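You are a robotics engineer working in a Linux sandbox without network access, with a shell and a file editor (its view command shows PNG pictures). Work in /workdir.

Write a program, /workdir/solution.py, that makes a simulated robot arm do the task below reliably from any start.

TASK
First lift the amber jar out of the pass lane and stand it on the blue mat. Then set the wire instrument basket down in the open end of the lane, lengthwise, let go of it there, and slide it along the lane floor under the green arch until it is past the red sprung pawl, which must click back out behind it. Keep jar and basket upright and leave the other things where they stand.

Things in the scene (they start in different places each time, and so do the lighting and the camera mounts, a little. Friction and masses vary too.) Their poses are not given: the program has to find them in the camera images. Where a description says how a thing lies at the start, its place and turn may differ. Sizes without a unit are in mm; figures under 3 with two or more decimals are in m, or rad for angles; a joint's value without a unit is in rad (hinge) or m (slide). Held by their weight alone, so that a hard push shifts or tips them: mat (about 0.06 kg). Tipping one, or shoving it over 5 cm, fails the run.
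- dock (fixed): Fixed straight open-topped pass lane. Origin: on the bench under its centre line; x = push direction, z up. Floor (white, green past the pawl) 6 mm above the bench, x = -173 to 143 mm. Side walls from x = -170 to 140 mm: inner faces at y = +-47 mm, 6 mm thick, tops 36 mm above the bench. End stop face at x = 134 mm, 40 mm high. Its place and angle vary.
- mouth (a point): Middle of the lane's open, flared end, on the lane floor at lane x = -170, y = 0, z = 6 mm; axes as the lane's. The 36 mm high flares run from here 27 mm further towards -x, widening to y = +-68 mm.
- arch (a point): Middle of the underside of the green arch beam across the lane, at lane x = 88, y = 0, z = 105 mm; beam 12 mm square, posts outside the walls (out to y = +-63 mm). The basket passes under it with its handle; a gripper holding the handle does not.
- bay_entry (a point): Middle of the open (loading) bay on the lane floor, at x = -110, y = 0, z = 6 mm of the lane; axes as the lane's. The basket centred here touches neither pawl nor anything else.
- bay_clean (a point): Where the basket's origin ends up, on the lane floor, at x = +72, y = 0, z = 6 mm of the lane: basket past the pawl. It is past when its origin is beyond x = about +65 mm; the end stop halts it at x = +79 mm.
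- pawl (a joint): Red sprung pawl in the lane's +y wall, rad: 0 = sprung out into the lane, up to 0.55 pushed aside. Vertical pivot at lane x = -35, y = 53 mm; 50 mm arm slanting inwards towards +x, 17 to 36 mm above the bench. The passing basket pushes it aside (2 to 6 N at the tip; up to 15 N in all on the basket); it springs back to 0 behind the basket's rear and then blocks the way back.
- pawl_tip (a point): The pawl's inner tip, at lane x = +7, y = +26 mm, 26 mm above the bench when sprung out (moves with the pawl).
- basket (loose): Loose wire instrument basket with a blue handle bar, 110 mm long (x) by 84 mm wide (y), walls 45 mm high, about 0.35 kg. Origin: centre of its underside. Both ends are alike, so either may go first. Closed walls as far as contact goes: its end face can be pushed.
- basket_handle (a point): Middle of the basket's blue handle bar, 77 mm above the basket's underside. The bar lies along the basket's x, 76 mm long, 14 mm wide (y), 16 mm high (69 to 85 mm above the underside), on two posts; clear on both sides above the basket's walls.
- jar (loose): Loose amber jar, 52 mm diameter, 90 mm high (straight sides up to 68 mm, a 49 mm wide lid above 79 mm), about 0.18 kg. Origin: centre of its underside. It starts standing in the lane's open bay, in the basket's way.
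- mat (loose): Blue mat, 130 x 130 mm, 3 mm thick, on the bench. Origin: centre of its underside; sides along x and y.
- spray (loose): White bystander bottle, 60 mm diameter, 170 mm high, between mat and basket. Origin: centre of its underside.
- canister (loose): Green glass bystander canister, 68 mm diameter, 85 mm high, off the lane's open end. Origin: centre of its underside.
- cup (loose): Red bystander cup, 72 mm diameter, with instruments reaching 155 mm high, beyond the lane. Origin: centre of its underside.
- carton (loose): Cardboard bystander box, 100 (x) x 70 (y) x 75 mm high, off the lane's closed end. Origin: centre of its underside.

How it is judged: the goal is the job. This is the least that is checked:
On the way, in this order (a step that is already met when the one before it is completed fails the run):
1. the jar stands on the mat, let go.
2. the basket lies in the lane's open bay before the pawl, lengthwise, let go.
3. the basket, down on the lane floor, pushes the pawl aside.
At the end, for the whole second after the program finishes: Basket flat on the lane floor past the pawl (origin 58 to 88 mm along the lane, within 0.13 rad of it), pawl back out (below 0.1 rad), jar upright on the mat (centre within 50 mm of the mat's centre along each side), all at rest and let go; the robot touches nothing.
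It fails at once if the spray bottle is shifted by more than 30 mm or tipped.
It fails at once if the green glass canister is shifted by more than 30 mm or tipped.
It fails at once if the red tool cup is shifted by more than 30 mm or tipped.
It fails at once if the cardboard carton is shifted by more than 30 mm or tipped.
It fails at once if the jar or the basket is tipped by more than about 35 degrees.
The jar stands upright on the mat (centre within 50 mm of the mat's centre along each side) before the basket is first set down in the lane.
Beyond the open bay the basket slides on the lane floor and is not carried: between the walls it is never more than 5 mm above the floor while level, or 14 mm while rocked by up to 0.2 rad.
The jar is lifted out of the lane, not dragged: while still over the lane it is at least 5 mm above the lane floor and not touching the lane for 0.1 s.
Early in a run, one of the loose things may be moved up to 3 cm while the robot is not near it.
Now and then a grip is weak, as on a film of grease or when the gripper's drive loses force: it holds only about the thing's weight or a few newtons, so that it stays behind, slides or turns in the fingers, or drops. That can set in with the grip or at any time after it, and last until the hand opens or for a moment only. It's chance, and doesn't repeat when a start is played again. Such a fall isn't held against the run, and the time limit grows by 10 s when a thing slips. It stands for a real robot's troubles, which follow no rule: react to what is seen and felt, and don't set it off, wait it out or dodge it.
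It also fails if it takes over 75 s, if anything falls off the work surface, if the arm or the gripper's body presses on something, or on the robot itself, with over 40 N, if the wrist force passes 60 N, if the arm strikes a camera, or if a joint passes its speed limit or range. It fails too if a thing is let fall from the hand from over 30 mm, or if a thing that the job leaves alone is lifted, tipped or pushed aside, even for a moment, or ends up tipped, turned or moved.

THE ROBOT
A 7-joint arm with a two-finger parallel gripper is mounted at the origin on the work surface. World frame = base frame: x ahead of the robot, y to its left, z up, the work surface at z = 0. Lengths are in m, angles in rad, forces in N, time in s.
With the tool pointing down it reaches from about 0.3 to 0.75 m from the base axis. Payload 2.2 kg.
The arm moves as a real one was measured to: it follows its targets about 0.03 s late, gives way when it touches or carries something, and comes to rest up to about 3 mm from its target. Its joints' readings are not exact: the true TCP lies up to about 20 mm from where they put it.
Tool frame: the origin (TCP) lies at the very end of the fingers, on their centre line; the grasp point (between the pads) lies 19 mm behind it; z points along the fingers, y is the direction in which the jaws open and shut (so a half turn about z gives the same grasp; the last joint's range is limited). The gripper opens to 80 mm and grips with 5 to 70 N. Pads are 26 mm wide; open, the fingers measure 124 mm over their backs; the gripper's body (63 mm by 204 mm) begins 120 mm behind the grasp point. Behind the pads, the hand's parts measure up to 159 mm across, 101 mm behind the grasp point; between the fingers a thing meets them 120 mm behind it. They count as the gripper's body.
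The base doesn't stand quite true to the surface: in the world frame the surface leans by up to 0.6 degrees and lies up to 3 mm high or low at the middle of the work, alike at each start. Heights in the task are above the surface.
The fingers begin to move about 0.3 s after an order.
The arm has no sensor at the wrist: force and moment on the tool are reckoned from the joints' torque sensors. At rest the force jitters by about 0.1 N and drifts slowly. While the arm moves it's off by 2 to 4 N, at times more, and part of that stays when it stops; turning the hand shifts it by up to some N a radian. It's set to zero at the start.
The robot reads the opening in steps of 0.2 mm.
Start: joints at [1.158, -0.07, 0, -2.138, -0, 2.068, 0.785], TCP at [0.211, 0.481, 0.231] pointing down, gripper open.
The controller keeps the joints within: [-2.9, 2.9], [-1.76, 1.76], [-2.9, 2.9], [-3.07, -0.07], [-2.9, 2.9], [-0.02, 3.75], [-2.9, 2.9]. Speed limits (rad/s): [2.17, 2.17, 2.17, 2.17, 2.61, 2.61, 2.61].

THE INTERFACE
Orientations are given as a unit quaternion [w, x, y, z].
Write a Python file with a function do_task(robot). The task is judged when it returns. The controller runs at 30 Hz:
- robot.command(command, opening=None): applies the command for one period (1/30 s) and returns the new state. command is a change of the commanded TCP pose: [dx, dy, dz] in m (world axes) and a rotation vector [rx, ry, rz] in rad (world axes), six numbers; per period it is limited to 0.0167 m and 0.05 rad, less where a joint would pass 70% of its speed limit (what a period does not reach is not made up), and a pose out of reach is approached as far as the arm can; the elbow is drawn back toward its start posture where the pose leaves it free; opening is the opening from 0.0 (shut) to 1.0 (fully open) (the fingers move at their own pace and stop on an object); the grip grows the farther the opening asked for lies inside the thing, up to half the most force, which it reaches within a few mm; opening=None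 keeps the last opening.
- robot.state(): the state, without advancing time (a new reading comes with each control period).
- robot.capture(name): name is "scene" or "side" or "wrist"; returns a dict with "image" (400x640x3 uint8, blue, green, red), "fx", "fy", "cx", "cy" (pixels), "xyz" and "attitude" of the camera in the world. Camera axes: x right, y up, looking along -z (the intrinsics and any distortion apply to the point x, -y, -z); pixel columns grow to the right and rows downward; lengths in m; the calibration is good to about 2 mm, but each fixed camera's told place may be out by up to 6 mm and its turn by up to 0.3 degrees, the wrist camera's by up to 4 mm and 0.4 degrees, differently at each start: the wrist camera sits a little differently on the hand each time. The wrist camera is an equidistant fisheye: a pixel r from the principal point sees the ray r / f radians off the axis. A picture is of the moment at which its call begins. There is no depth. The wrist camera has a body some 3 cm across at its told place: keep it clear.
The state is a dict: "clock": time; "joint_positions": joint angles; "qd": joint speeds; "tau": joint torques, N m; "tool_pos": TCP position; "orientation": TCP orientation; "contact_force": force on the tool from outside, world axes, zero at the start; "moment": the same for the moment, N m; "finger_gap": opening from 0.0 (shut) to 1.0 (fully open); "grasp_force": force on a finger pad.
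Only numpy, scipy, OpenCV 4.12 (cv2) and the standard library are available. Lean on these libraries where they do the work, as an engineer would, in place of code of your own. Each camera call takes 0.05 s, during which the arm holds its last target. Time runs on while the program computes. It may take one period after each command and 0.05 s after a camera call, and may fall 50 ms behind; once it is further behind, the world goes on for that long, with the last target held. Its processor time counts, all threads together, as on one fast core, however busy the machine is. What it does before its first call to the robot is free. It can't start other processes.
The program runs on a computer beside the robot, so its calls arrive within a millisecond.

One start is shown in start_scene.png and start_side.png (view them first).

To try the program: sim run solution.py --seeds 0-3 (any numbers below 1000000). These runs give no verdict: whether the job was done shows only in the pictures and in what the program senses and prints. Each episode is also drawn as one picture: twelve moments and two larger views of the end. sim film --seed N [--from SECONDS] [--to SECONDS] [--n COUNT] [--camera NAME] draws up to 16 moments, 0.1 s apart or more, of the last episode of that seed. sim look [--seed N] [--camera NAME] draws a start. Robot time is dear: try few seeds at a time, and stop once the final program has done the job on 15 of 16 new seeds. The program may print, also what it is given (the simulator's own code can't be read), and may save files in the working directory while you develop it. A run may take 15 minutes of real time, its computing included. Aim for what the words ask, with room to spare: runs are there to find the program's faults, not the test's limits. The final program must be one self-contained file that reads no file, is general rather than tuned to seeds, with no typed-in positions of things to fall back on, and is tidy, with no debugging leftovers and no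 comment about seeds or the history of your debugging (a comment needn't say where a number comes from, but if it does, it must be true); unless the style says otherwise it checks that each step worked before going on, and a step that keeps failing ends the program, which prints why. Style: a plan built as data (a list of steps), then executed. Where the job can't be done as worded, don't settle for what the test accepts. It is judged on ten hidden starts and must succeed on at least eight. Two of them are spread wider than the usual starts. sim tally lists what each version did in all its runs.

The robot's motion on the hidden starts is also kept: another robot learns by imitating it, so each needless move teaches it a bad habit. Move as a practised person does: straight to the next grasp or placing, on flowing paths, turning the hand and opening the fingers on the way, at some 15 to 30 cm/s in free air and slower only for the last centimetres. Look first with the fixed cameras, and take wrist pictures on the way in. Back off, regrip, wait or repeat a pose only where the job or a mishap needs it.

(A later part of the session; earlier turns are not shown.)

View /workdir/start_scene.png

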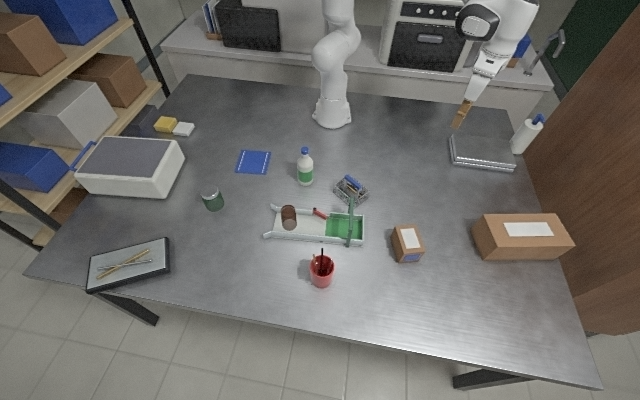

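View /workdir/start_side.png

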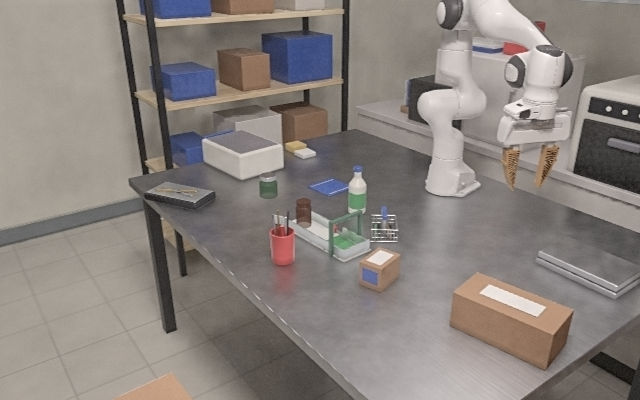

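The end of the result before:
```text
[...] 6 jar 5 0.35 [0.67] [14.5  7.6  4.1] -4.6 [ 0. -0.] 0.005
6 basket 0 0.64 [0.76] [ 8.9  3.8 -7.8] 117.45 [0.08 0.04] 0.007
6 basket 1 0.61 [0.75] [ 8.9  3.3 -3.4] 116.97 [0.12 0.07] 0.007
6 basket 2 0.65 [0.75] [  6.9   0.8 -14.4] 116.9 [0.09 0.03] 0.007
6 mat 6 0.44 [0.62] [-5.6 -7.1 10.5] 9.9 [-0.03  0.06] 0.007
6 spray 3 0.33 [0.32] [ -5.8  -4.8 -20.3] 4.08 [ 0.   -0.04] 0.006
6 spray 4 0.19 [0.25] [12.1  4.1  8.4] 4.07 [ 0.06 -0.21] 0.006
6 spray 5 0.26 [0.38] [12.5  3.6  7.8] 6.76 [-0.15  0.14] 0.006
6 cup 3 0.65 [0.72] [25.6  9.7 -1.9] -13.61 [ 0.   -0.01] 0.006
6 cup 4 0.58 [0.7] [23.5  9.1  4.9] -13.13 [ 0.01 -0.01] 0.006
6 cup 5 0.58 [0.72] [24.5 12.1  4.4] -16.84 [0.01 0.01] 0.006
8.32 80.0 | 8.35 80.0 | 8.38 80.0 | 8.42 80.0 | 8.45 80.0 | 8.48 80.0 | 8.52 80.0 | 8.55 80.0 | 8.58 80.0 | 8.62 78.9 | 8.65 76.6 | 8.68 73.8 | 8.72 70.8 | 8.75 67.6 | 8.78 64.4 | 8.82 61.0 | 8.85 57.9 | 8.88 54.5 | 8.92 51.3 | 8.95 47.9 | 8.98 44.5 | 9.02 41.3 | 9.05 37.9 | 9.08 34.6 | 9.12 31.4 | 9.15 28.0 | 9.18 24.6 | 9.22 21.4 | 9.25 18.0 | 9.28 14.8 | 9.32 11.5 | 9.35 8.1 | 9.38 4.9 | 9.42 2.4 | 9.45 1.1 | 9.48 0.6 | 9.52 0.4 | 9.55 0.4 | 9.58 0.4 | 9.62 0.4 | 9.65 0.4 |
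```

```bash
cd /workdir; export OPENBLAS_NUM_THREADS=1; python3 - <<'E'
s=open('dev/vis.py').read()
def rep(a,b):
    global s
    assert s.count(a)==1,a
    s=s.replace(a,b)
def between(a,b,new):
    global s
    i=s.index(a); j=s.index(b,i) if b else len(s); s=s[:i]+new+s[j:]
between("from dataclasses","cv2.setNum",'''"""Clear the jar from the pass lane, load the basket, and push it past the pawl.

The fixed cameras find everything first. Wrist pictures taken on the way in then place each thing
in the frame of the arm's own readings, which cancels their error. The job is the list PLAN at the
end of the file; every step is checked, and a failed one says where the plan is taken up again.
"""
from collections import Counter
from dataclasses import dataclass
from itertools import product
from typing import Callable

import cv2
import numpy as np
from scipy import ndimage
from scipy.interpolate import BSpline, make_interp_spline
from scipy.spatial import ConvexHull
from scipy.spatial.distance import cdist
from scipy.spatial.transform import Rotation

''')
rep("UP = np.array([0.0, 0.0, 1.0])\n",'''UP = np.array([0.0, 0.0, 1.0])


class StepFailed(Exception):
    """A step did not do what it should; the message says why."""
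''')
between("def finger(","@dataclass",'''def finger(side):
    """One finger of the fully open hand, in the tool frame."""
    sections = ((-1, 1), (45, 24.8), (80, 34.6), (120, 40.5))   # distance behind the TCP, thickness
    return solid([(x, side * (41 + y), -back) for back, thickness in sections
                  for x in (-12.5, 12.5) for y in (0, thickness)], TAN, 3)


''')
between("def square(",None,'''def sharpness(model, pose, views, offsets):
    """Like match, but for the edges in brightness, and only where they lie within a pixel."""
    total = np.zeros(len(offsets))
    for view in views:
        points, normals, colour = view.outline(model.only(model.edges[:, -1] == GREY), pose)
        pixels = view.project(points + offsets[:, None])
        step = np.abs(view.read(pixels - normals, colour) - view.read(pixels + normals, colour))
        total += (view.sees(pixels) * step / (step + MIN_CONTRAST)).sum(1)
    return total


def ticks(reach, pitch):
    return np.arange(-round(reach / pitch), round(reach / pitch) + 1) * pitch


def square(reach, pitch):
    return np.array(list(product(ticks(reach, pitch), ticks(reach, pitch), [0.0])))


def search(model, guess, views, offsets, turns=(0.0,), score=match):
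    """The best score, and its pose, among some offsets and turns of a guess."""
    results = []
    for angle in turns:
        pose = guess.turned(angle * UP, guess.world(model.centre))
        scores = score(model, pose, views, offsets)
        results.append((scores.max(), pose.shifted(offsets[scores.argmax()])))
    return max(results, key=lambda result: result[0])


def refine(model, guess, views, spread, reaches=(6, 4, 3, 2)):
    """Pull the outline onto the edges within some pixels' reach, by reweighted least squares.

    spread is how far the guess may be out: three lengths and three angles, in its own axes.
    """
    change, pose = np.zeros(6), guess
    for reach in reaches:
        rows, errors = [], []
        for view in views:
            points, normals, colour = view.outline(model, pose)
            pixels = view.project(points)
            along = ticks(reach + 1, 0.25) * (1.0 if view.fisheye else 0.7)
            profiles = view.read(pixels + along[:, None, None] * normals, colour)
            fall = ndimage.gaussian_filter1d(profiles, 3, axis=0, order=1, mode="nearest") / (along[0] - along[1])
            fall = np.where(colour == GREY, np.abs(fall), fall)
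            error = along[fall.argmax(0)]
            found = (fall.max(0) > MIN_CONTRAST / 4) & view.sees(pixels + error[:, None] * normals)
            moved = view.project(points + MM * guess.rot.T[:, None])
            slope = ((moved - pixels) * normals).sum(2).T / MM
            rows.append(np.c_[slope, np.cross((points - pose.pos) @ guess.rot, slope)][found] * spread)
            errors.append(error[found])
        rows = np.vstack(rows)
        target = np.concatenate(errors) + rows @ change
        for scale in (reach / 2, reach / 3, reach / 4):
            weighted = rows.T / (1 + ((target - rows @ change) / scale) ** 2)
            change = np.linalg.solve(weighted @ rows + np.eye(6), weighted @ target)
        pose = guess @ Pose((change * spread)[:3], turn((change * spread)[3:]))
    return pose


def settle(model, guess, views):
    """Refine the place and turn of a thing that stands at a known height; returns match and pose."""
    pose = refine(model.coloured(), guess, views, (0.02, 0.02, 0, 0, 0, 0.2 if model.symmetry else 0))
    return match(model, pose, views)[0], pose


def find_near(model, guess, views, reach):
    """Search round a guess for a standing thing; returns match and pose."""
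    turns = ticks(0.16, 0.08) if model.symmetry else (0.0,)
    _, pose = search(model.sparse(), guess, views, square(reach, 5 * MM), turns)
    return settle(model, pose, views)


def find_anywhere(model, views, allowed):
    """Search the allowed cells of the bench grid that show the thing's colour; returns match and pose."""
    cells = BENCH_GRID + model.centre[2] * UP
    strength = cv2.blur(views[0].colours[int(model.edges[0, -1])], (3, 3))
    strength = cv2.remap(strength, views[0].project(cells), None, cv2.INTER_LINEAR)
    patches = strength > np.maximum(MIN_CONTRAST, 0.4 * ndimage.maximum_filter(strength, 7))
    labels, count = ndimage.label(ndimage.binary_dilation(ndimage.binary_fill_holes(patches)) & allowed)
    if not count:
        return 0.0, None
    turns = np.arange(0, model.symmetry, np.pi / 12) if model.symmetry else (0.0,)
    results = []
    for label in range(1, count + 1):
        spots = cells[labels == label]
        middle = spots.mean(0)
        results.append(search(model.sparse(), Pose.level(middle - model.centre), views, spots - middle, turns))
    return settle(model, max(results, key=lambda result: result[0])[1], views)


def measure_lane(guess, view):
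    """The lane's pose, height included, from a wrist picture; returns match and pose."""
    offsets = np.vstack([square(0.03, 5 * MM) + height * UP for height in ticks(0.012, 0.012)])
    _, pose = search(LANE.sparse(), guess, [view], offsets, ticks(0.14, 0.07))
    pose = refine(LANE.coloured(), pose, [view], (0.02, 0.02, 0.02, 0, 0, 0.1))
    # The walls show as several parallel edges: pick the right ones before pulling onto them.
    offsets = np.array(list(product([0.0], ticks(2 * MM, MM), ticks(6 * MM, 2 * MM)))) @ pose.rot.T
    _, pose = search(LANE, pose, [view], offsets, ticks(0.036, 0.006), sharpness)
    pose = refine(LANE, pose, [view], (0.005, 0.005, 0.005, 0, 0, 0.02), (2, 2))
    return match(LANE, pose, [view])[0], pose
''')
rep('''    def coloured(self):''','''    def sparse(self):
        return self.only(slice(None, None, 2))

    def coloured(self):''')
rep('''    def inverse(self):''','''    def turned(self, rotvec, pivot):
        rot = turn(rotvec)
        return Pose(pivot + rot @ (self.pos - pivot), rot @ self.rot)

    def inverse(self):''')
open('dev/part1.py','w').write(s)
E
cat > dev/part2.py <<'E'


# ---------------------------------------------------------------- keeping clear

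# Things and hand as level discs. Things: x, y, height of the top, radius. Hand: x, y, z, radius.
DISCS = {name: np.array(discs, float) * MM for name, discs in {
    "cup": [(0, 0, 160, 52)],
    "carton": [(x, 0, 80, 50) for x in (-25, 25)],
    "mat": [(0, 0, 3, 65)],
    "lane": ([(x, y, 40, 8) for x in range(-170, 141, 20) for y in (-50, 50)]
             + [(88, y, 117, 11) for y in range(-57, 58, 19)] + [(137, y, 40, 8) for y in (-25, 0, 25)]
             + [(-192, -66, 36, 8), (-192, 66, 36, 8), (-35, 53, 48, 8), (0, 32, 36, 10)]),
    "spray": [(0, 0, 175, 34)],
    "canister": [(0, 0, 90, 42)],
    "jar": [(0, 0, 90, 26)],
    "basket": [(x, y, 45, 32) for x in (-32, 32) for y in (-20, 20)] + [(x, 0, 85, 10) for x in (-30, -10, 10, 30)],
}.items()}
ROOM = 25 * MM   # wanted between anything that moves and anything that stands


def hand_discs(gap):
    fingers = [(0, side * (gap / MM / 2 + out), -back, radius)
               for side in (-1, 1) for out, back, radius in ((2, 0, 13), (12, 35, 16), (20, 75, 22))]
    body = [(x, y, -139, 15) for x in (-17, 17) for y in (-88, 88)] + [(0, y, -139, 36) for y in (-50, 0, 50)]
    camera = [(67, 17, -168, 22)]
    return np.array(fingers + body + camera, float) * MM


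def placed(discs, pose):
    return np.c_[pose.world(discs[:, :3]), discs[:, 3]]


def crowding(points, rots, moving, standing):
    """For each tool pose, the sum of the squares of the room that the standing discs leave too little."""
    centres = (points[:, None] + moving[:, :3] @ rots.transpose(0, 2, 1)).reshape(-1, 3)
    beside = cdist(centres[:, :2], standing[:, :2]) - standing[:, 3] - np.tile(moving[:, 3], len(points))[:, None]
    above = centres[:, 2:] - standing[:, 2]
    room = np.maximum(beside, above).reshape(len(points), len(moving), -1).min(1)
    return (np.maximum(ROOM - room, 0) ** 2).sum(1)


# ---------------------------------------------------------------------- paths

PERIOD = 1 / 30
CRUISE, CREEP = 0.28, 0.025   # m/s in free air, and where a touch is expected
ACCELERATION = 0.9            # m/s^2
TURN_RATE = 1.2               # rad/s
LAST_JOINT_RANGE = 2.65       # rad either way, with a margin


def pointing_down(pos, heading):
    return Pose(np.array(pos, float), turn(heading * UP) * [1, -1, -1])


def bearing(pose):
    return np.arctan2(pose.pos[1], pose.pos[0])


def last_joint(pose):
    """About where the last joint stands when the tool points down at this pose."""
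    return wrap(np.pi / 4 + bearing(pose) - pose.yaw)


def curve(controls, count):
    """A smooth curve from the first control point to the last that cuts the corners between."""
    knots = np.r_[0, 0, np.linspace(0, 1, len(controls) - 1), 1, 1]
    return BSpline(knots, np.array(controls), 2)(np.linspace(0, 1, count))


def distances(points):
    return np.r_[0, np.linalg.norm(np.diff(points, axis=0), axis=1).cumsum()]


class Path:
    """A line for the TCP. The hand turns on the way, except on the first `lead` and the last `tail` metres."""

    def __init__(self, start, vias, goal, lead=0.0, tail=0.0):
        points = np.vstack([start.pos, *vias, goal.pos])
        along = distances(points) + 1e-7 * np.arange(len(points))
        self.start, self.goal, self.lead, self.tail = start, goal, lead, tail
        self.length = along[-1]
        self.points = make_interp_spline(along, points, k=1)
        swing = bearing(goal) - bearing(start) - last_joint(goal) + last_joint(start)
        self.swing = swing * UP
        self.lean = rotvec_between(turn(self.swing) @ start.rot, goal.rot)

    def turned_share(self, along):
        share = np.clip((along - self.lead) / max(self.length - self.lead - self.tail, 1e-6), 0, 1)
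        return share * share * (3 - 2 * share)

    def rots(self, along):
        share = self.turned_share(along)[..., None]
        return turn(share * self.lean) @ turn(share * self.swing) @ self.start.rot

    def cost(self, moving, standing):
        along = np.linspace(self.lead, self.length - self.tail, 30)
        return self.length + 4000 * self.length * crowding(self.points(along), self.rots(along), moving, standing).mean()

    def timetable(self, speed_limit):
        """Times and distances along the path, from rest to rest; speed_limit is a function of the distance left."""
        along, pitch = np.linspace(0, self.length, 8 + int(self.length / (2 * MM)), retstep=True)
        smooth = ndimage.gaussian_filter1d(np.gradient(self.points(along), pitch, axis=0), 3, axis=0, order=1)
        bend = np.linalg.norm(smooth, axis=1) / pitch + 1e-6
        twist = np.gradient(self.turned_share(along), pitch) * np.linalg.norm(self.swing + self.lean) + 1e-6
        squared = np.min([np.minimum(speed_limit(self.length - along), CRUISE) ** 2,
                          ACCELERATION / bend, (TURN_RATE / twist) ** 2], axis=0)
        squared[[0, -1]] = 0
        speed = np.sqrt((squared + 2 * ACCELERATION * np.abs(along - along[:, None])).min(1))
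        return np.r_[0, (2 * pitch / (speed[1:] + speed[:-1])).cumsum()], along


def transit(start, goal, rise, drop, moving, standing):
    """The shortest roomy arc that leaves straight up for `rise` and arrives straight down for `drop`."""
    first, last = start.pos + rise * UP, goal.pos + drop * UP
    rounding = min(0.035, np.linalg.norm((last - first)[:2]) / 2) * UP
    head = [first, first + rounding] if rise else [first]
    span = last + rounding - head[-1]
    sideways = unit(np.cross(UP, span))
    paths = []
    for bulge, lift in product(ticks(0.09, 0.045), (0, 0.03, 0.06, 0.1, 0.15)):
        middle = [head[-1] + share * span + bulge * sideways + lift * UP for share in (0.25, 0.75)]
        paths.append(Path(start, curve([*head, *middle, last + rounding, last], 100), goal, rise, drop))
    best, lowest = None, np.inf
    for path in sorted(paths, key=lambda path: path.length):
        if path.length < lowest and (cost := path.cost(moving, standing)) < lowest:
            best, lowest = path, cost
    return best


def easing_in(creep=0.0):
    """A speed limit that comes down to a creep, and keeps it for the last `creep` metres."""
    return lambda left: CREEP + 4.0 * np.maximum(left - creep, 0)


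# ------------------------------------------------------------------------ arm

MAX_GAP = 80 * MM
MAX_FORCE = 30.0   # N on the tool


class Arm:
    """The robot's motion, fingers and cameras."""

    def __init__(self, robot):
        self.robot = robot
        self.state = robot.state()
        self.target = self.pose
        self.velocity = np.zeros(3)
        self.camera_error = Pose.level(np.zeros(3))

    @property
    def pose(self):
        return Pose.from_quat(self.state["tool_pos"], self.state["orientation"])

    @property
    def gap(self):
        return self.state["finger_gap"] * MAX_GAP

    @property
    def force(self):
        return np.array(self.state["contact_force"])

    def step(self, target=None, gap=None):
        target = target or self.target
        change = np.r_[target.pos - self.target.pos, rotvec_between(self.target.rot, target.rot)]
        self.state = self.robot.command(change, None if gap is None else gap / MAX_GAP)
        self.target, self.velocity = target, change[:3] / PERIOD

    def wait_for(self, condition, seconds):
        deadline = self.state["clock"] + seconds
        while not condition() and self.state["clock"] < deadline:
            self.step()
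        return condition()

    def brake(self):
        while np.linalg.norm(self.velocity) > 2 * CREEP:
            self.step(self.target.shifted(0.6 * self.velocity * PERIOD))

    def follow(self, path, speed_limit=easing_in(), gaps=(), looks=(), until=lambda left: False):
        """Move along a path; returns whether until(distance left) ended the move.

        gaps are (distance left, finger gap to order). looks are (distance left, function); where
        the function returns a better goal, the rest of the path is eased over to it.
        """
        times, along = path.timetable(speed_limit)
        gaps, looks = list(gaps), list(looks)
        wanted, eased, applied = np.zeros((3, 6))
        time, pace = 0.0, 1.0
        while time < times[-1] or np.linalg.norm((wanted - applied)[:3]) > MM / 2:
            time += pace * PERIOD
            done = np.interp(time, times, along)
            left = path.length - done
            eased += 0.3 * (wanted - eased)
            applied += 0.3 * (eased - applied)
            behind = np.linalg.norm((wanted - applied)[:2]) if left < path.tail + 0.02 else 0.0
            pace += 0.4 * (1 / (1 + (behind / (8 * MM)) ** 2) - pace)
            self.step(Pose(path.points(done) + applied[:3], turn(applied[3:]) @ path.rots(done)),
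                      gaps.pop(0)[1] if gaps and left <= gaps[0][0] else None)
            if until(left):
                return True
            if np.linalg.norm(self.force) > MAX_FORCE and self.force @ self.velocity < 0:
                raise StepFailed("the hand ran into something")
            if looks and left <= looks[0][0] and (goal := looks.pop(0)[1]()):
                wanted = np.r_[goal.pos - path.goal.pos, rotvec_between(path.goal.rot, goal.rot)]
        return False

    def fixed_views(self):
        return [View(self.robot.capture(name)) for name in ("scene", "side")]

    def calibrate_camera(self):
        """Find how the wrist camera really sits from where it sees the open fingers."""
        view = View(self.robot.capture("wrist"), fisheye=True)
        view.hide(self.pose.world(HAND_BODY))
        _, seen = search(FINGERS, self.pose, [view], square(4 * MM, 2 * MM))
        seen = refine(FINGERS, seen, [view], np.full(6, 0.003))
        if match(FINGERS, seen, [view])[0] > MIN_MATCH:
            self.camera_error = view.pose.inverse() @ self.pose @ seen.inverse() @ view.pose

    def wrist_view(self):
        """A wrist picture with the hand itself left out."""
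        self.state = self.robot.state()
        view = View(self.robot.capture("wrist"), fisheye=True)
        view.pose = view.pose @ self.camera_error
        view.hide(self.pose.world(HAND_BODY))
        for side in (-1, 1):
            points = FINGERS.edges[side * FINGERS.edges[:, 1] > 0, :3]
            view.hide(self.pose.world(points - [0, side * (MAX_GAP - self.gap) / 2, 0]))
        return view


# ------------------------------------------------------------------------ job

@dataclass(frozen=True)
class Hold:
    """How a thing is held from above."""
    height: float    # of the TCP above its underside
    top: float       # of the thing above its underside
    width: float     # between the fingers
    opening: float   # of the fingers going on and coming off
    weight: float    # N


HOLDS = {"jar": Hold(*mm(42, 90, 52, 80), 1.8), "basket": Hold(*mm(57, 85, 14, 42), 3.4)}
MIN_GRIP = 12.0         # N on a pad; less is a weak grip
TOUCH = 4.0             # N beyond a thing's weight that tell it has been set down
OVERSHOOT = 10 * MM     # how far a setting down is aimed below where the touch is expected
OVER_WALLS = 40 * MM    # lift that takes a thing's underside from the lane floor to above the walls
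LANE_FLOOR = 6 * MM
PAWL_PIVOT = mm(-35, 53, 0)
PUSH_REACH = 68 * MM    # from the TCP to the origin of the basket it pushes: half a pad and half a basket
PUSH_TO = 75 * MM       # lane x for the basket's origin: well past the pawl, just short of the end stop
PUSH_PITCH = 0.12       # the finger tips lead, so that they push low down on the basket


class Job:
    """What is known about the things, and the actions and checks that the plan is made of."""

    def __init__(self, robot):
        self.arm = Arm(robot)
        self.sightings = {}          # name: match and pose in the fixed cameras
        self.things = {}             # name: pose in the frame of the arm's readings
        self.offset = np.zeros(3)    # from the first of these frames to the second
        self.lane_measured = False
        self.in_hand = None          # pose of the held thing in the tool frame

    # -- knowing where things are

    def standing(self, *left_out):
        return np.vstack([placed(DISCS[name], pose) for name, pose in self.things.items() if name not in left_out])

    def resting(self, pose):
        """The pose made level and put on whatever is under it: lane floor or bench."""
        lane = self.things["lane"]
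        x, y, _ = lane.local(pose.pos) / MM
        height = lane.pos[2] + (LANE_FLOOR if -173 < x < 143 and abs(y) < 47 else 0)
        return Pose.level([*pose.pos[:2], height], pose.yaw)

    def free_cells(self, name):
        """The cells of the bench grid that nothing else has taken which could pass for the thing."""
        free = np.ones(BENCH_GRID.shape[:2], bool)
        for other, (_, pose) in self.sightings.items():
            if other not in (name, "mat", *HOLDS) and not (other == "lane" and name in HOLDS):
                apart = np.linalg.norm((BENCH_GRID - pose.world(MODELS[other].centre))[..., :2], axis=2)
                free &= apart > (0.085 if MODELS[other].symmetry else 0.055)
        return free

    def survey(self):
        views = self.arm.fixed_views()
        self.arm.calibrate_camera()
        self.sightings.clear()
        for name, model in MODELS.items():
            score, pose = find_anywhere(model, views, self.free_cells(name))
            if score > MIN_FIXED_MATCH:
                self.sightings[name], self.things[name] = (score, pose), pose

    def check_survey(self):
        if missing := {"lane", "jar", "mat", "basket", "spray", "cup"} - set(self.sightings):
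            raise StepFailed(f"the fixed cameras do not show: {', '.join(sorted(missing))}")

    def notice_moves(self, *left_out):
        """Look again with the fixed cameras for loose things that have been moved."""
        views = self.arm.fixed_views()
        for name, (old_score, old) in self.sightings.items():
            if name not in ("lane", *left_out) and (stayed := match(MODELS[name], old, views)[0]) < 0.8 * old_score:
                score, pose = find_near(MODELS[name], old, views, 0.035)
                if score > max(0.6 * old_score, 1.25 * stayed):
                    self.sightings[name], self.things[name] = (score, pose), pose.shifted(self.offset)

    def see_lane(self, view):
        """Measure the lane; the first time, this also tells how far out the arm's readings are."""
        old = self.things["lane"]
        if self.lane_measured:
            lane = refine(LANE, old, [view], (0.001, 0.001, 0.0005, 0, 0, 0.001), (3, 2))
            if match(LANE, lane, [view])[0] > MIN_MATCH:
                self.things["lane"] = lane
            return
        score, lane = measure_lane(old, view)
        if score > MIN_MATCH:
            self.offset = lane.world(LANE.centre) - old.world(LANE.centre)
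            self.things = {name: pose.shifted(self.offset) for name, (_, pose) in self.sightings.items()}
            self.things["lane"], self.lane_measured = lane, True

    def see(self, name, view, reach):
        """Look for a standing thing near where it is thought to be; returns whether it is there."""
        score, pose = find_near(MODELS[name], self.resting(self.things[name]), [view], reach)
        if score > MIN_MATCH:
            self.things[name] = pose
        return score > MIN_MATCH

    def see_in_hand(self, name, view):
        """Measure how the held thing sits; returns how far it has slid down the fingers."""
        model, hold, tool = MODELS[name], HOLDS[name], self.arm.pose
        slides = np.outer(np.arange(-3 * MM, hold.top - hold.height, 3 * MM), -UP)
        _, pose = search(model, tool @ self.in_hand, [view], slides)
        pose = refine(model, pose, [view], (0.001, 0.001, 0.005, 0, 0, 0), (4, 3, 2))
        if match(model, pose, [view])[0] > MIN_MATCH:
            self.in_hand = tool.inverse() @ pose
        return self.in_hand.pos[2] - hold.height

    # -- choosing poses

    def along_lane(self, pos):
        """The tool pointing down with its jaws across the lane, the camera ahead if the last joint allows."""
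        ahead, astern = (pointing_down(pos, self.things["lane"].yaw + flip) for flip in (0, np.pi))
        return ahead if abs(last_joint(ahead)) < LAST_JOINT_RANGE else astern

    def roomiest(self, pose, name):
        """For a round thing: the pose turned as little as leaves the open hand room."""
        moving, standing = hand_discs(HOLDS[name].opening), self.standing(name)
        tall = standing[standing[:, 2] > pose.pos[2] + 0.02]

        def cost(angle):
            turned = pose.turned(angle * UP, pose.pos)
            out_of_range = abs(last_joint(turned)) > LAST_JOINT_RANGE
            return abs(angle) + 10 * out_of_range + 5000 * crowding(pose.pos[None], turned.rot[None], moving, tall)[0]

        return pose.turned(min(ticks(1.5, 0.25), key=cost) * UP, pose.pos)

    def grasp_pose(self, name, like=None):
        """Where to hold a thing, turned like an earlier choice if there is one."""
        thing = self.resting(self.things[name])
        pos = thing.pos + HOLDS[name].height * UP
        lengthwise = self.along_lane(pos)
        if not MODELS[name].symmetry:
            return Pose(pos, like.rot) if like else self.roomiest(lengthwise, name)
        if like:
            return pointing_down(pos, like.yaw + wrap(thing.yaw - like.yaw, np.pi))
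        poses = [pointing_down(pos, thing.yaw + flip) for flip in (0, np.pi)]
        return min((pose for pose in poses if abs(last_joint(pose)) < LAST_JOINT_RANGE),
                   key=lambda pose: abs(last_joint(pose) - last_joint(lengthwise)))

    def rise_needed(self):
        """How far the finger tips must go straight up to clear what stands round them."""
        tips, standing = self.arm.target.pos, self.standing()
        near = np.linalg.norm(standing[:, :2] - tips[:2], axis=1) - standing[:, 3] < MAX_GAP / 2
        return np.max(standing[near, 2] + 5 * MM - tips[2], initial=0.0)

    # -- grasping and carrying

    def grasp(self, name):
        arm, hold = self.arm, HOLDS[name]
        goal = self.grasp_pose(name)
        depth = hold.top - hold.height
        drop = depth + (0.02 if self.lane_measured else 0.08)
        path = transit(arm.target, goal, self.rise_needed(), drop, hand_discs(MAX_GAP), self.standing())

        def look(last):
            view = arm.wrist_view()
            if not self.lane_measured:
                self.see_lane(view)
            if not (self.lane_measured and self.see(name, view, 0.04)) and last:
                arm.brake()
                self.find_again(name)
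                raise StepFailed(f"the {name} was not where it was expected")
            return self.grasp_pose(name, goal)

        arm.follow(path, gaps=[(path.length - path.lead, hold.opening), (0.02, 0.0)],
                   looks=[(drop + 0.07, lambda: look(False)), (depth + 0.035, lambda: look(True))])
        self.notice_moves(name)
        arm.wait_for(lambda: arm.state["grasp_force"] > 2 * MIN_GRIP, 0.9)
        self.in_hand = pointing_down(hold.height * UP, 0.0)

    def check_grip(self, name):
        gap, force = self.arm.gap, self.arm.state["grasp_force"]
        if abs(gap - HOLDS[name].width) > 5 * MM or force < MIN_GRIP:
            self.release(name)
            raise StepFailed(f"poor grip on the {name}: {force:.0f} N at a gap of {gap / MM:.0f} mm")

    def release(self, name):
        self.things[name] = self.resting(self.arm.pose @ self.in_hand)
        self.in_hand = None
        self.arm.step(gap=HOLDS[name].opening)
        self.notice_moves(name)
        self.arm.wait_for(lambda: self.arm.gap > HOLDS[name].width + 14 * MM, 1.5)

    def has_dropped(self, name):
        return self.arm.gap < 0.7 * HOLDS[name].width

    def touch_sensor(self, name, armed_within):
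        """A function of the distance left that tells when the held thing has come down on something."""
        loads = [self.arm.force[2]]

        def touched(left):
            loads.append(self.arm.force[2])
            return left < armed_within and loads[-1] - np.median(loads[-25:]) > HOLDS[name].weight + TOUCH

        return touched

    def put_back(self, name):
        """Stand the held thing straight down and let go, so that it can be gripped afresh."""
        arm, thing = self.arm, self.arm.pose @ self.in_hand
        down = max(thing.pos[2] - self.resting(thing).pos[2], 0) + OVERSHOOT
        arm.follow(Path(arm.target, [], arm.target.shifted(-down * UP)), easing_in(OVERSHOOT),
                   until=self.touch_sensor(name, down))
        self.release(name)

    def find_again(self, name):
        """Open the hand and rise until a lost thing is seen standing."""
        arm = self.arm
        for height in (0.14, 0.24):
            rise = max(self.things["lane"].pos[2] + height - arm.target.pos[2], MM)
            arm.follow(Path(arm.target, [], arm.target.shifted(rise * UP)), gaps=[(np.inf, MAX_GAP)])
            arm.wait_for(lambda: arm.gap > 0.7 * MAX_GAP, 1.5)
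            view = arm.wrist_view()
            if not self.lane_measured:
                self.see_lane(view)
            if self.see(name, view, 0.09):
                return
        score, pose = find_anywhere(MODELS[name], arm.fixed_views(), self.free_cells(name))
        if score > MIN_MATCH:
            self.things[name] = pose.shifted(self.offset)

    def carry(self, name, onto, spot):
        """Lift the held thing, stand it at a spot given in the frame of another thing, and let go."""
        arm, hold = self.arm, HOLDS[name]
        above_spot = self.things[onto].world(spot) + hold.height * UP
        free_turn = self.roomiest(Pose(above_spot, arm.target.rot), name)

        def goal():
            rot = (self.along_lane(above_spot) if onto == "lane" else free_turn).rot
            return Pose(self.things[onto].world(spot) - rot @ self.in_hand.pos - OVERSHOOT * UP, rot)

        def look_after_lift():
            if self.see_in_hand(name, arm.wrist_view()) > 10 * MM:
                arm.brake()
                self.put_back(name)
                raise StepFailed(f"the {name} slid in the fingers")

        def look_before_lowering():
            view = arm.wrist_view()
            self.see_in_hand(name, view)
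            if onto == "lane":
                self.see_lane(view)
            else:
                view.hide((arm.pose @ self.in_hand).world(MODELS[name].edges[:, :3]))
                self.see(onto, view, 0.04)
            return goal()

        load = placed(DISCS[name] * [1, 1, 0, 1], self.in_hand)
        path = transit(arm.target, goal(), OVER_WALLS, OVER_WALLS + OVERSHOOT,
                       np.vstack([hand_discs(hold.width), load]), self.standing(name))
        touched = self.touch_sensor(name, path.tail)
        stopped = arm.follow(path, easing_in(OVERSHOOT + 2 * MM),
                             looks=[(path.length - 0.025, look_after_lift), (path.tail + 0.025, look_before_lowering)],
                             until=lambda left: touched(left) or self.has_dropped(name))
        if self.has_dropped(name):
            self.things[name], self.in_hand = self.resting(arm.pose @ self.in_hand), None
            arm.brake()
            self.find_again(name)
            raise StepFailed(f"the {name} slipped out of the fingers")
        if not stopped:
            self.put_back(name)
        else:
            self.release(name)

    def check_placing(self, name, onto, spot):
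        if not self.see(name, self.arm.wrist_view(), 0.015):
            self.find_again(name)
        error = np.abs(self.things[onto].local(self.things[name].pos) - spot)[:2]
        askew = abs(wrap(self.things[name].yaw - self.things[onto].yaw, np.pi))
        if (error > (mm(20, 8) if onto == "lane" else mm(35, 35))).any() or (onto == "lane" and askew > 0.12):
            raise StepFailed(f"the {name} stands askew or {np.linalg.norm(error) / MM:.0f} mm from its place")

    # -- pushing

    def pushing_pose(self, start_x, end_x):
        """The tool pose at the end of the push: low and upright, unless a tall neighbour needs room."""
        lane = self.things["lane"]
        upright = self.along_lane(lane.pos)
        moving, standing = hand_discs(0.0), self.standing("lane", "basket", "mat")
        options = []
        for height, roll in product(mm(24, 32), ticks(0.3, 0.075)):
            points = lane.world(np.linspace([start_x, 0, height], [end_x, 0, height], 12))
            rot = turn(lane.rot @ [roll, -PUSH_PITCH, 0]) @ upright.rot
            crowded = crowding(points, np.tile(rot, (len(points), 1, 1)), moving, standing).max()
            options.append((abs(roll) + 20 * height + 2000 * crowded, Pose(points[-1], rot)))
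        return min(options, key=lambda option: option[0])[1]

    def push(self):
        """Slip back off the handle, dip behind the basket, push it home with shut fingers, and lift away."""
        arm, lane = self.arm, self.things["lane"]
        x, _, z = lane.local(arm.target.pos)
        touch_x = lane.local(self.things["basket"].pos)[0] - PUSH_REACH
        back_x, end_x = touch_x - 18 * MM, PUSH_TO - PUSH_REACH + OVERSHOOT
        goal = self.pushing_pose(back_x, end_x)
        low = lane.local(goal.pos)[2]
        corners = lane.world(np.array([(back_x + 8 * MM, 0, z + 6 * MM), (back_x, 0, z - 12 * MM),
                                       (back_x, 0, low), (touch_x - 4 * MM, 0, low)]))
        path = Path(arm.target, curve([arm.target.pos, *corners], 80), goal,
                    lead=max(x - touch_x - 20 * MM, 0), tail=end_x - touch_x)

        def speed_limit(left):
            near_touch = 2 * CREEP + 4.0 * np.abs(left - path.tail)
            sliding = np.where(left < path.tail, 0.13, CRUISE)
            return np.min([near_touch, sliding, easing_in(OVERSHOOT)(left)], axis=0)

        def home_or_stuck(left):
            home = lane.local(arm.pose.pos)[0] + PUSH_REACH > PUSH_TO
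            return (left < path.tail and home) or np.linalg.norm(arm.force) > 0.9 * MAX_FORCE

        arm.follow(path, speed_limit, gaps=[(path.length - path.lead / 2, 0.0)], until=home_or_stuck)
        x, _, z = lane.local(arm.pose.pos)
        self.things["basket"] = lane @ Pose.level([max(x, touch_x) + PUSH_REACH, 0, LANE_FLOOR])
        corner = arm.target.pos + lane.rot @ mm(-12, 0, 10)
        away = Pose(corner + (0.08 - z) * UP, arm.target.rot)
        arm.follow(Path(arm.target, curve([arm.target.pos, corner, away.pos], 20), away), easing_in(-0.03))

    def check_latched(self):
        view, lane = self.arm.wrist_view(), self.things["lane"]
        if not self.see("basket", view, 0.02):
            raise StepFailed("the basket is not to be seen ahead of the fingers")
        reached = lane.local(self.things["basket"].pos)[0]
        if reached < 66 * MM:
            raise StepFailed(f"the basket stopped at {reached / MM:.0f} mm along the lane")
        angle = max(np.arange(0, 0.56, 0.04),
                    key=lambda angle: match(PAWL, lane.turned(angle * UP, lane.world(PAWL_PIVOT)), [view])[0])
        if angle > 0.1:
            raise StepFailed(f"the pawl is still {angle:.2f} rad aside")


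# ----------------------------------------------------------------------- plan

@dataclass(frozen=True)
class Step:
    title: str
    action: Callable
    check: Callable
    args: tuple = ()
    back: int = 0   # how many steps earlier the plan is taken up again if this one fails


PLAN = [
    Step("find the things", Job.survey, Job.check_survey),
    Step("grasp the jar", Job.grasp, Job.check_grip, ("jar",)),
    Step("stand the jar on the mat", Job.carry, Job.check_placing, ("jar", "mat", mm(0, 0, 3)), back=1),
    Step("grasp the basket", Job.grasp, Job.check_grip, ("basket",)),
    Step("set the basket in the open bay", Job.carry, Job.check_placing, ("basket", "lane", mm(-110, 0, 6)), back=1),
    Step("push the basket past the pawl", Job.push, Job.check_latched),
]
MAX_FAILURES = 4   # of any one step


def do_task(robot):
    job, failures, index = Job(robot), Counter(), 0
    while index < len(PLAN):
        step = PLAN[index]
        try:
            step.action(job, *step.args)
            step.check(job, *step.args)
            index += 1
        except StepFailed as reason:
            failures[index] += 1
            print(f"Could not {step.title}: {reason}.")
            if failures[index] == MAX_FAILURES:
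                print(f"Stopping: this step has failed {MAX_FAILURES} times.")
                return
            index -= step.back
    print("Done: the jar stands on the mat and the basket is latched behind the pawl.")
E
python3 - <<'E'
s=open('dev/part1.py').read()+open('dev/part2.py').read()
s=s.replace("MIN_CONTRAST = 6.0   # grey levels\n","MIN_CONTRAST = 6.0       # grey levels\nMIN_MATCH = 0.3          # of an outline that counts as seen\nMIN_FIXED_MATCH = 0.15   # the same for the first look, where things are small and may lie in glare\n")
s=s.replace("PAWL = Model(","HAND_BODY = box((-32, 32), (-102, 102), (-150, -139), GREY)[:, :3]\nPAWL = Model(")
open('solution.py','w').write(s)
E
cat > dev/t6.py <<'E'
import sys,pickle,time; sys.path.insert(0,'.')
from solution import *
np.set_printoptions(suppress=True,legacy='1.25',linewidth=200)
class Fake:
    def state(s): return s.d['state']
    def capture(s,n): return s.d[n]
I=[]
for s in (0,6):
    r=Fake(); r.d=pickle.load(open(f'data/start_{s}.pkl','rb')); j=Job(r); t=time.process_time(); j.survey(); print(time.process_time()-t,j.arm.camera_error.pos)
    t=time.process_time(); p=transit(j.arm.target,j.grasp_pose('jar'),0,.128,hand_discs(.08),j.standing()); print(p.length,p.timetable(easing_in())[0][-1],time.process_time()-t)
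    o,l=pickle.load(open(f'data/fly_{s}.pkl','rb'))
    for i in range(7):
        r.d=o[i]; t=time.process_time(); v=j.arm.wrist_view(); sc,p=measure_lane(j.things['lane'],v)
        print(i,round(sc,2),(p.pos*1000).round(1),np.degrees(p.yaw).round(2),'%.3f'%(time.process_time()-t),r.d['state']['joint_positions'].round(2),last_joint(j.arm.pose).round(2))
        if i in(1,4): I.append((r.d['wrist']['image']*(.5+.5*v.clear[...,None])).astype(np.uint8))
cv2.imwrite('pics/f.png',np.vstack([np.hstack(I[:2]),np.hstack(I[2:])]))
E
python3 dev/t6.py
```

View /workdir/pics/f.png

```text
0.387200779 [-0.00174965 -0.00193832 -0.00012588]
0.7880335887845887 3.4893487793782634 0.007804613000000016
0 0.2 [633.5  37.6   5.8] 83.08 0.053 [ 0.71 -0.03 -0.29 -2.11 -0.01  2.09 -0.36] -0.36
1 0.17 [621.   39.5  14.9] 73.09 0.046 [ 0.6   0.1  -0.18 -2.23  0.03  2.33 -0.38] -0.36
2 0.35 [623.9  17.8 -15.5] 76.32 0.041 [ 0.53 -0.02 -0.11 -2.11 -0.    2.09 -0.14] -0.13
3 0.51 [602.3  32.6  25.1] 76.91 0.044 [ 0.16  0.08 -0.25 -1.99  0.02  2.07 -0.66] -0.64
4 0.62 [601.6  30.4  24.8] 76.73 0.044 [ 0.08  0.18 -0.17 -2.1   0.04  2.28 -0.67] -0.64
5 0.62 [601.2  28.   24.4] 76.75 0.048 [-0.03  0.15 -0.12 -2.11  0.03  2.26 -0.73] -0.71
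6 0.0 [554.   -3.9 -14.2] 68.83 0.043 [-0.36  0.02 -0.19 -2.29  0.01  2.3  -1.11] -1.11
0.3239791140000001 [-0.00181066 -0.00037105  0.00212692]
0.7078170265861196 3.2018705905854876 0.006539653000000145
0 0.37 [575.2  95.8   9.3] 81.41 0.044 [ 0.75 -0.3  -0.37 -2.39 -0.13  2.1  -0.84] -0.95
1 0.29 [593.5  91.6   4.4] 86.2 0.041 [ 0.6  -0.14 -0.25 -2.52 -0.05  2.38 -0.91] -0.95
2 0.44 [570.6  91.1  11.5] 86.06 0.040 [ 0.46 -0.28 -0.1  -2.39 -0.03  2.11 -0.35] -0.37
3 0.48 [572.7  89.4   8.8] 86.27 0.042 [ 0.26  0.05 -0.2  -2.03  0.01  2.08 -0.68] -0.67
4 0.52 [572.2  88.7   9.1] 86.17 0.042 [ 0.2   0.15 -0.14 -2.14  0.03  2.29 -0.69] -0.67
5 0.64 [569.9  84.3  23.8] 86.05 0.046 [ 0.06  0.11 -0.12 -2.17  0.02  2.28 -0.81] -0.8
6 0.0 [523.   53.  -19.2] 73.77 0.041 [-0.34  0.27 -0.17 -1.95  0.06  2.22 -1.28] -1.24
```

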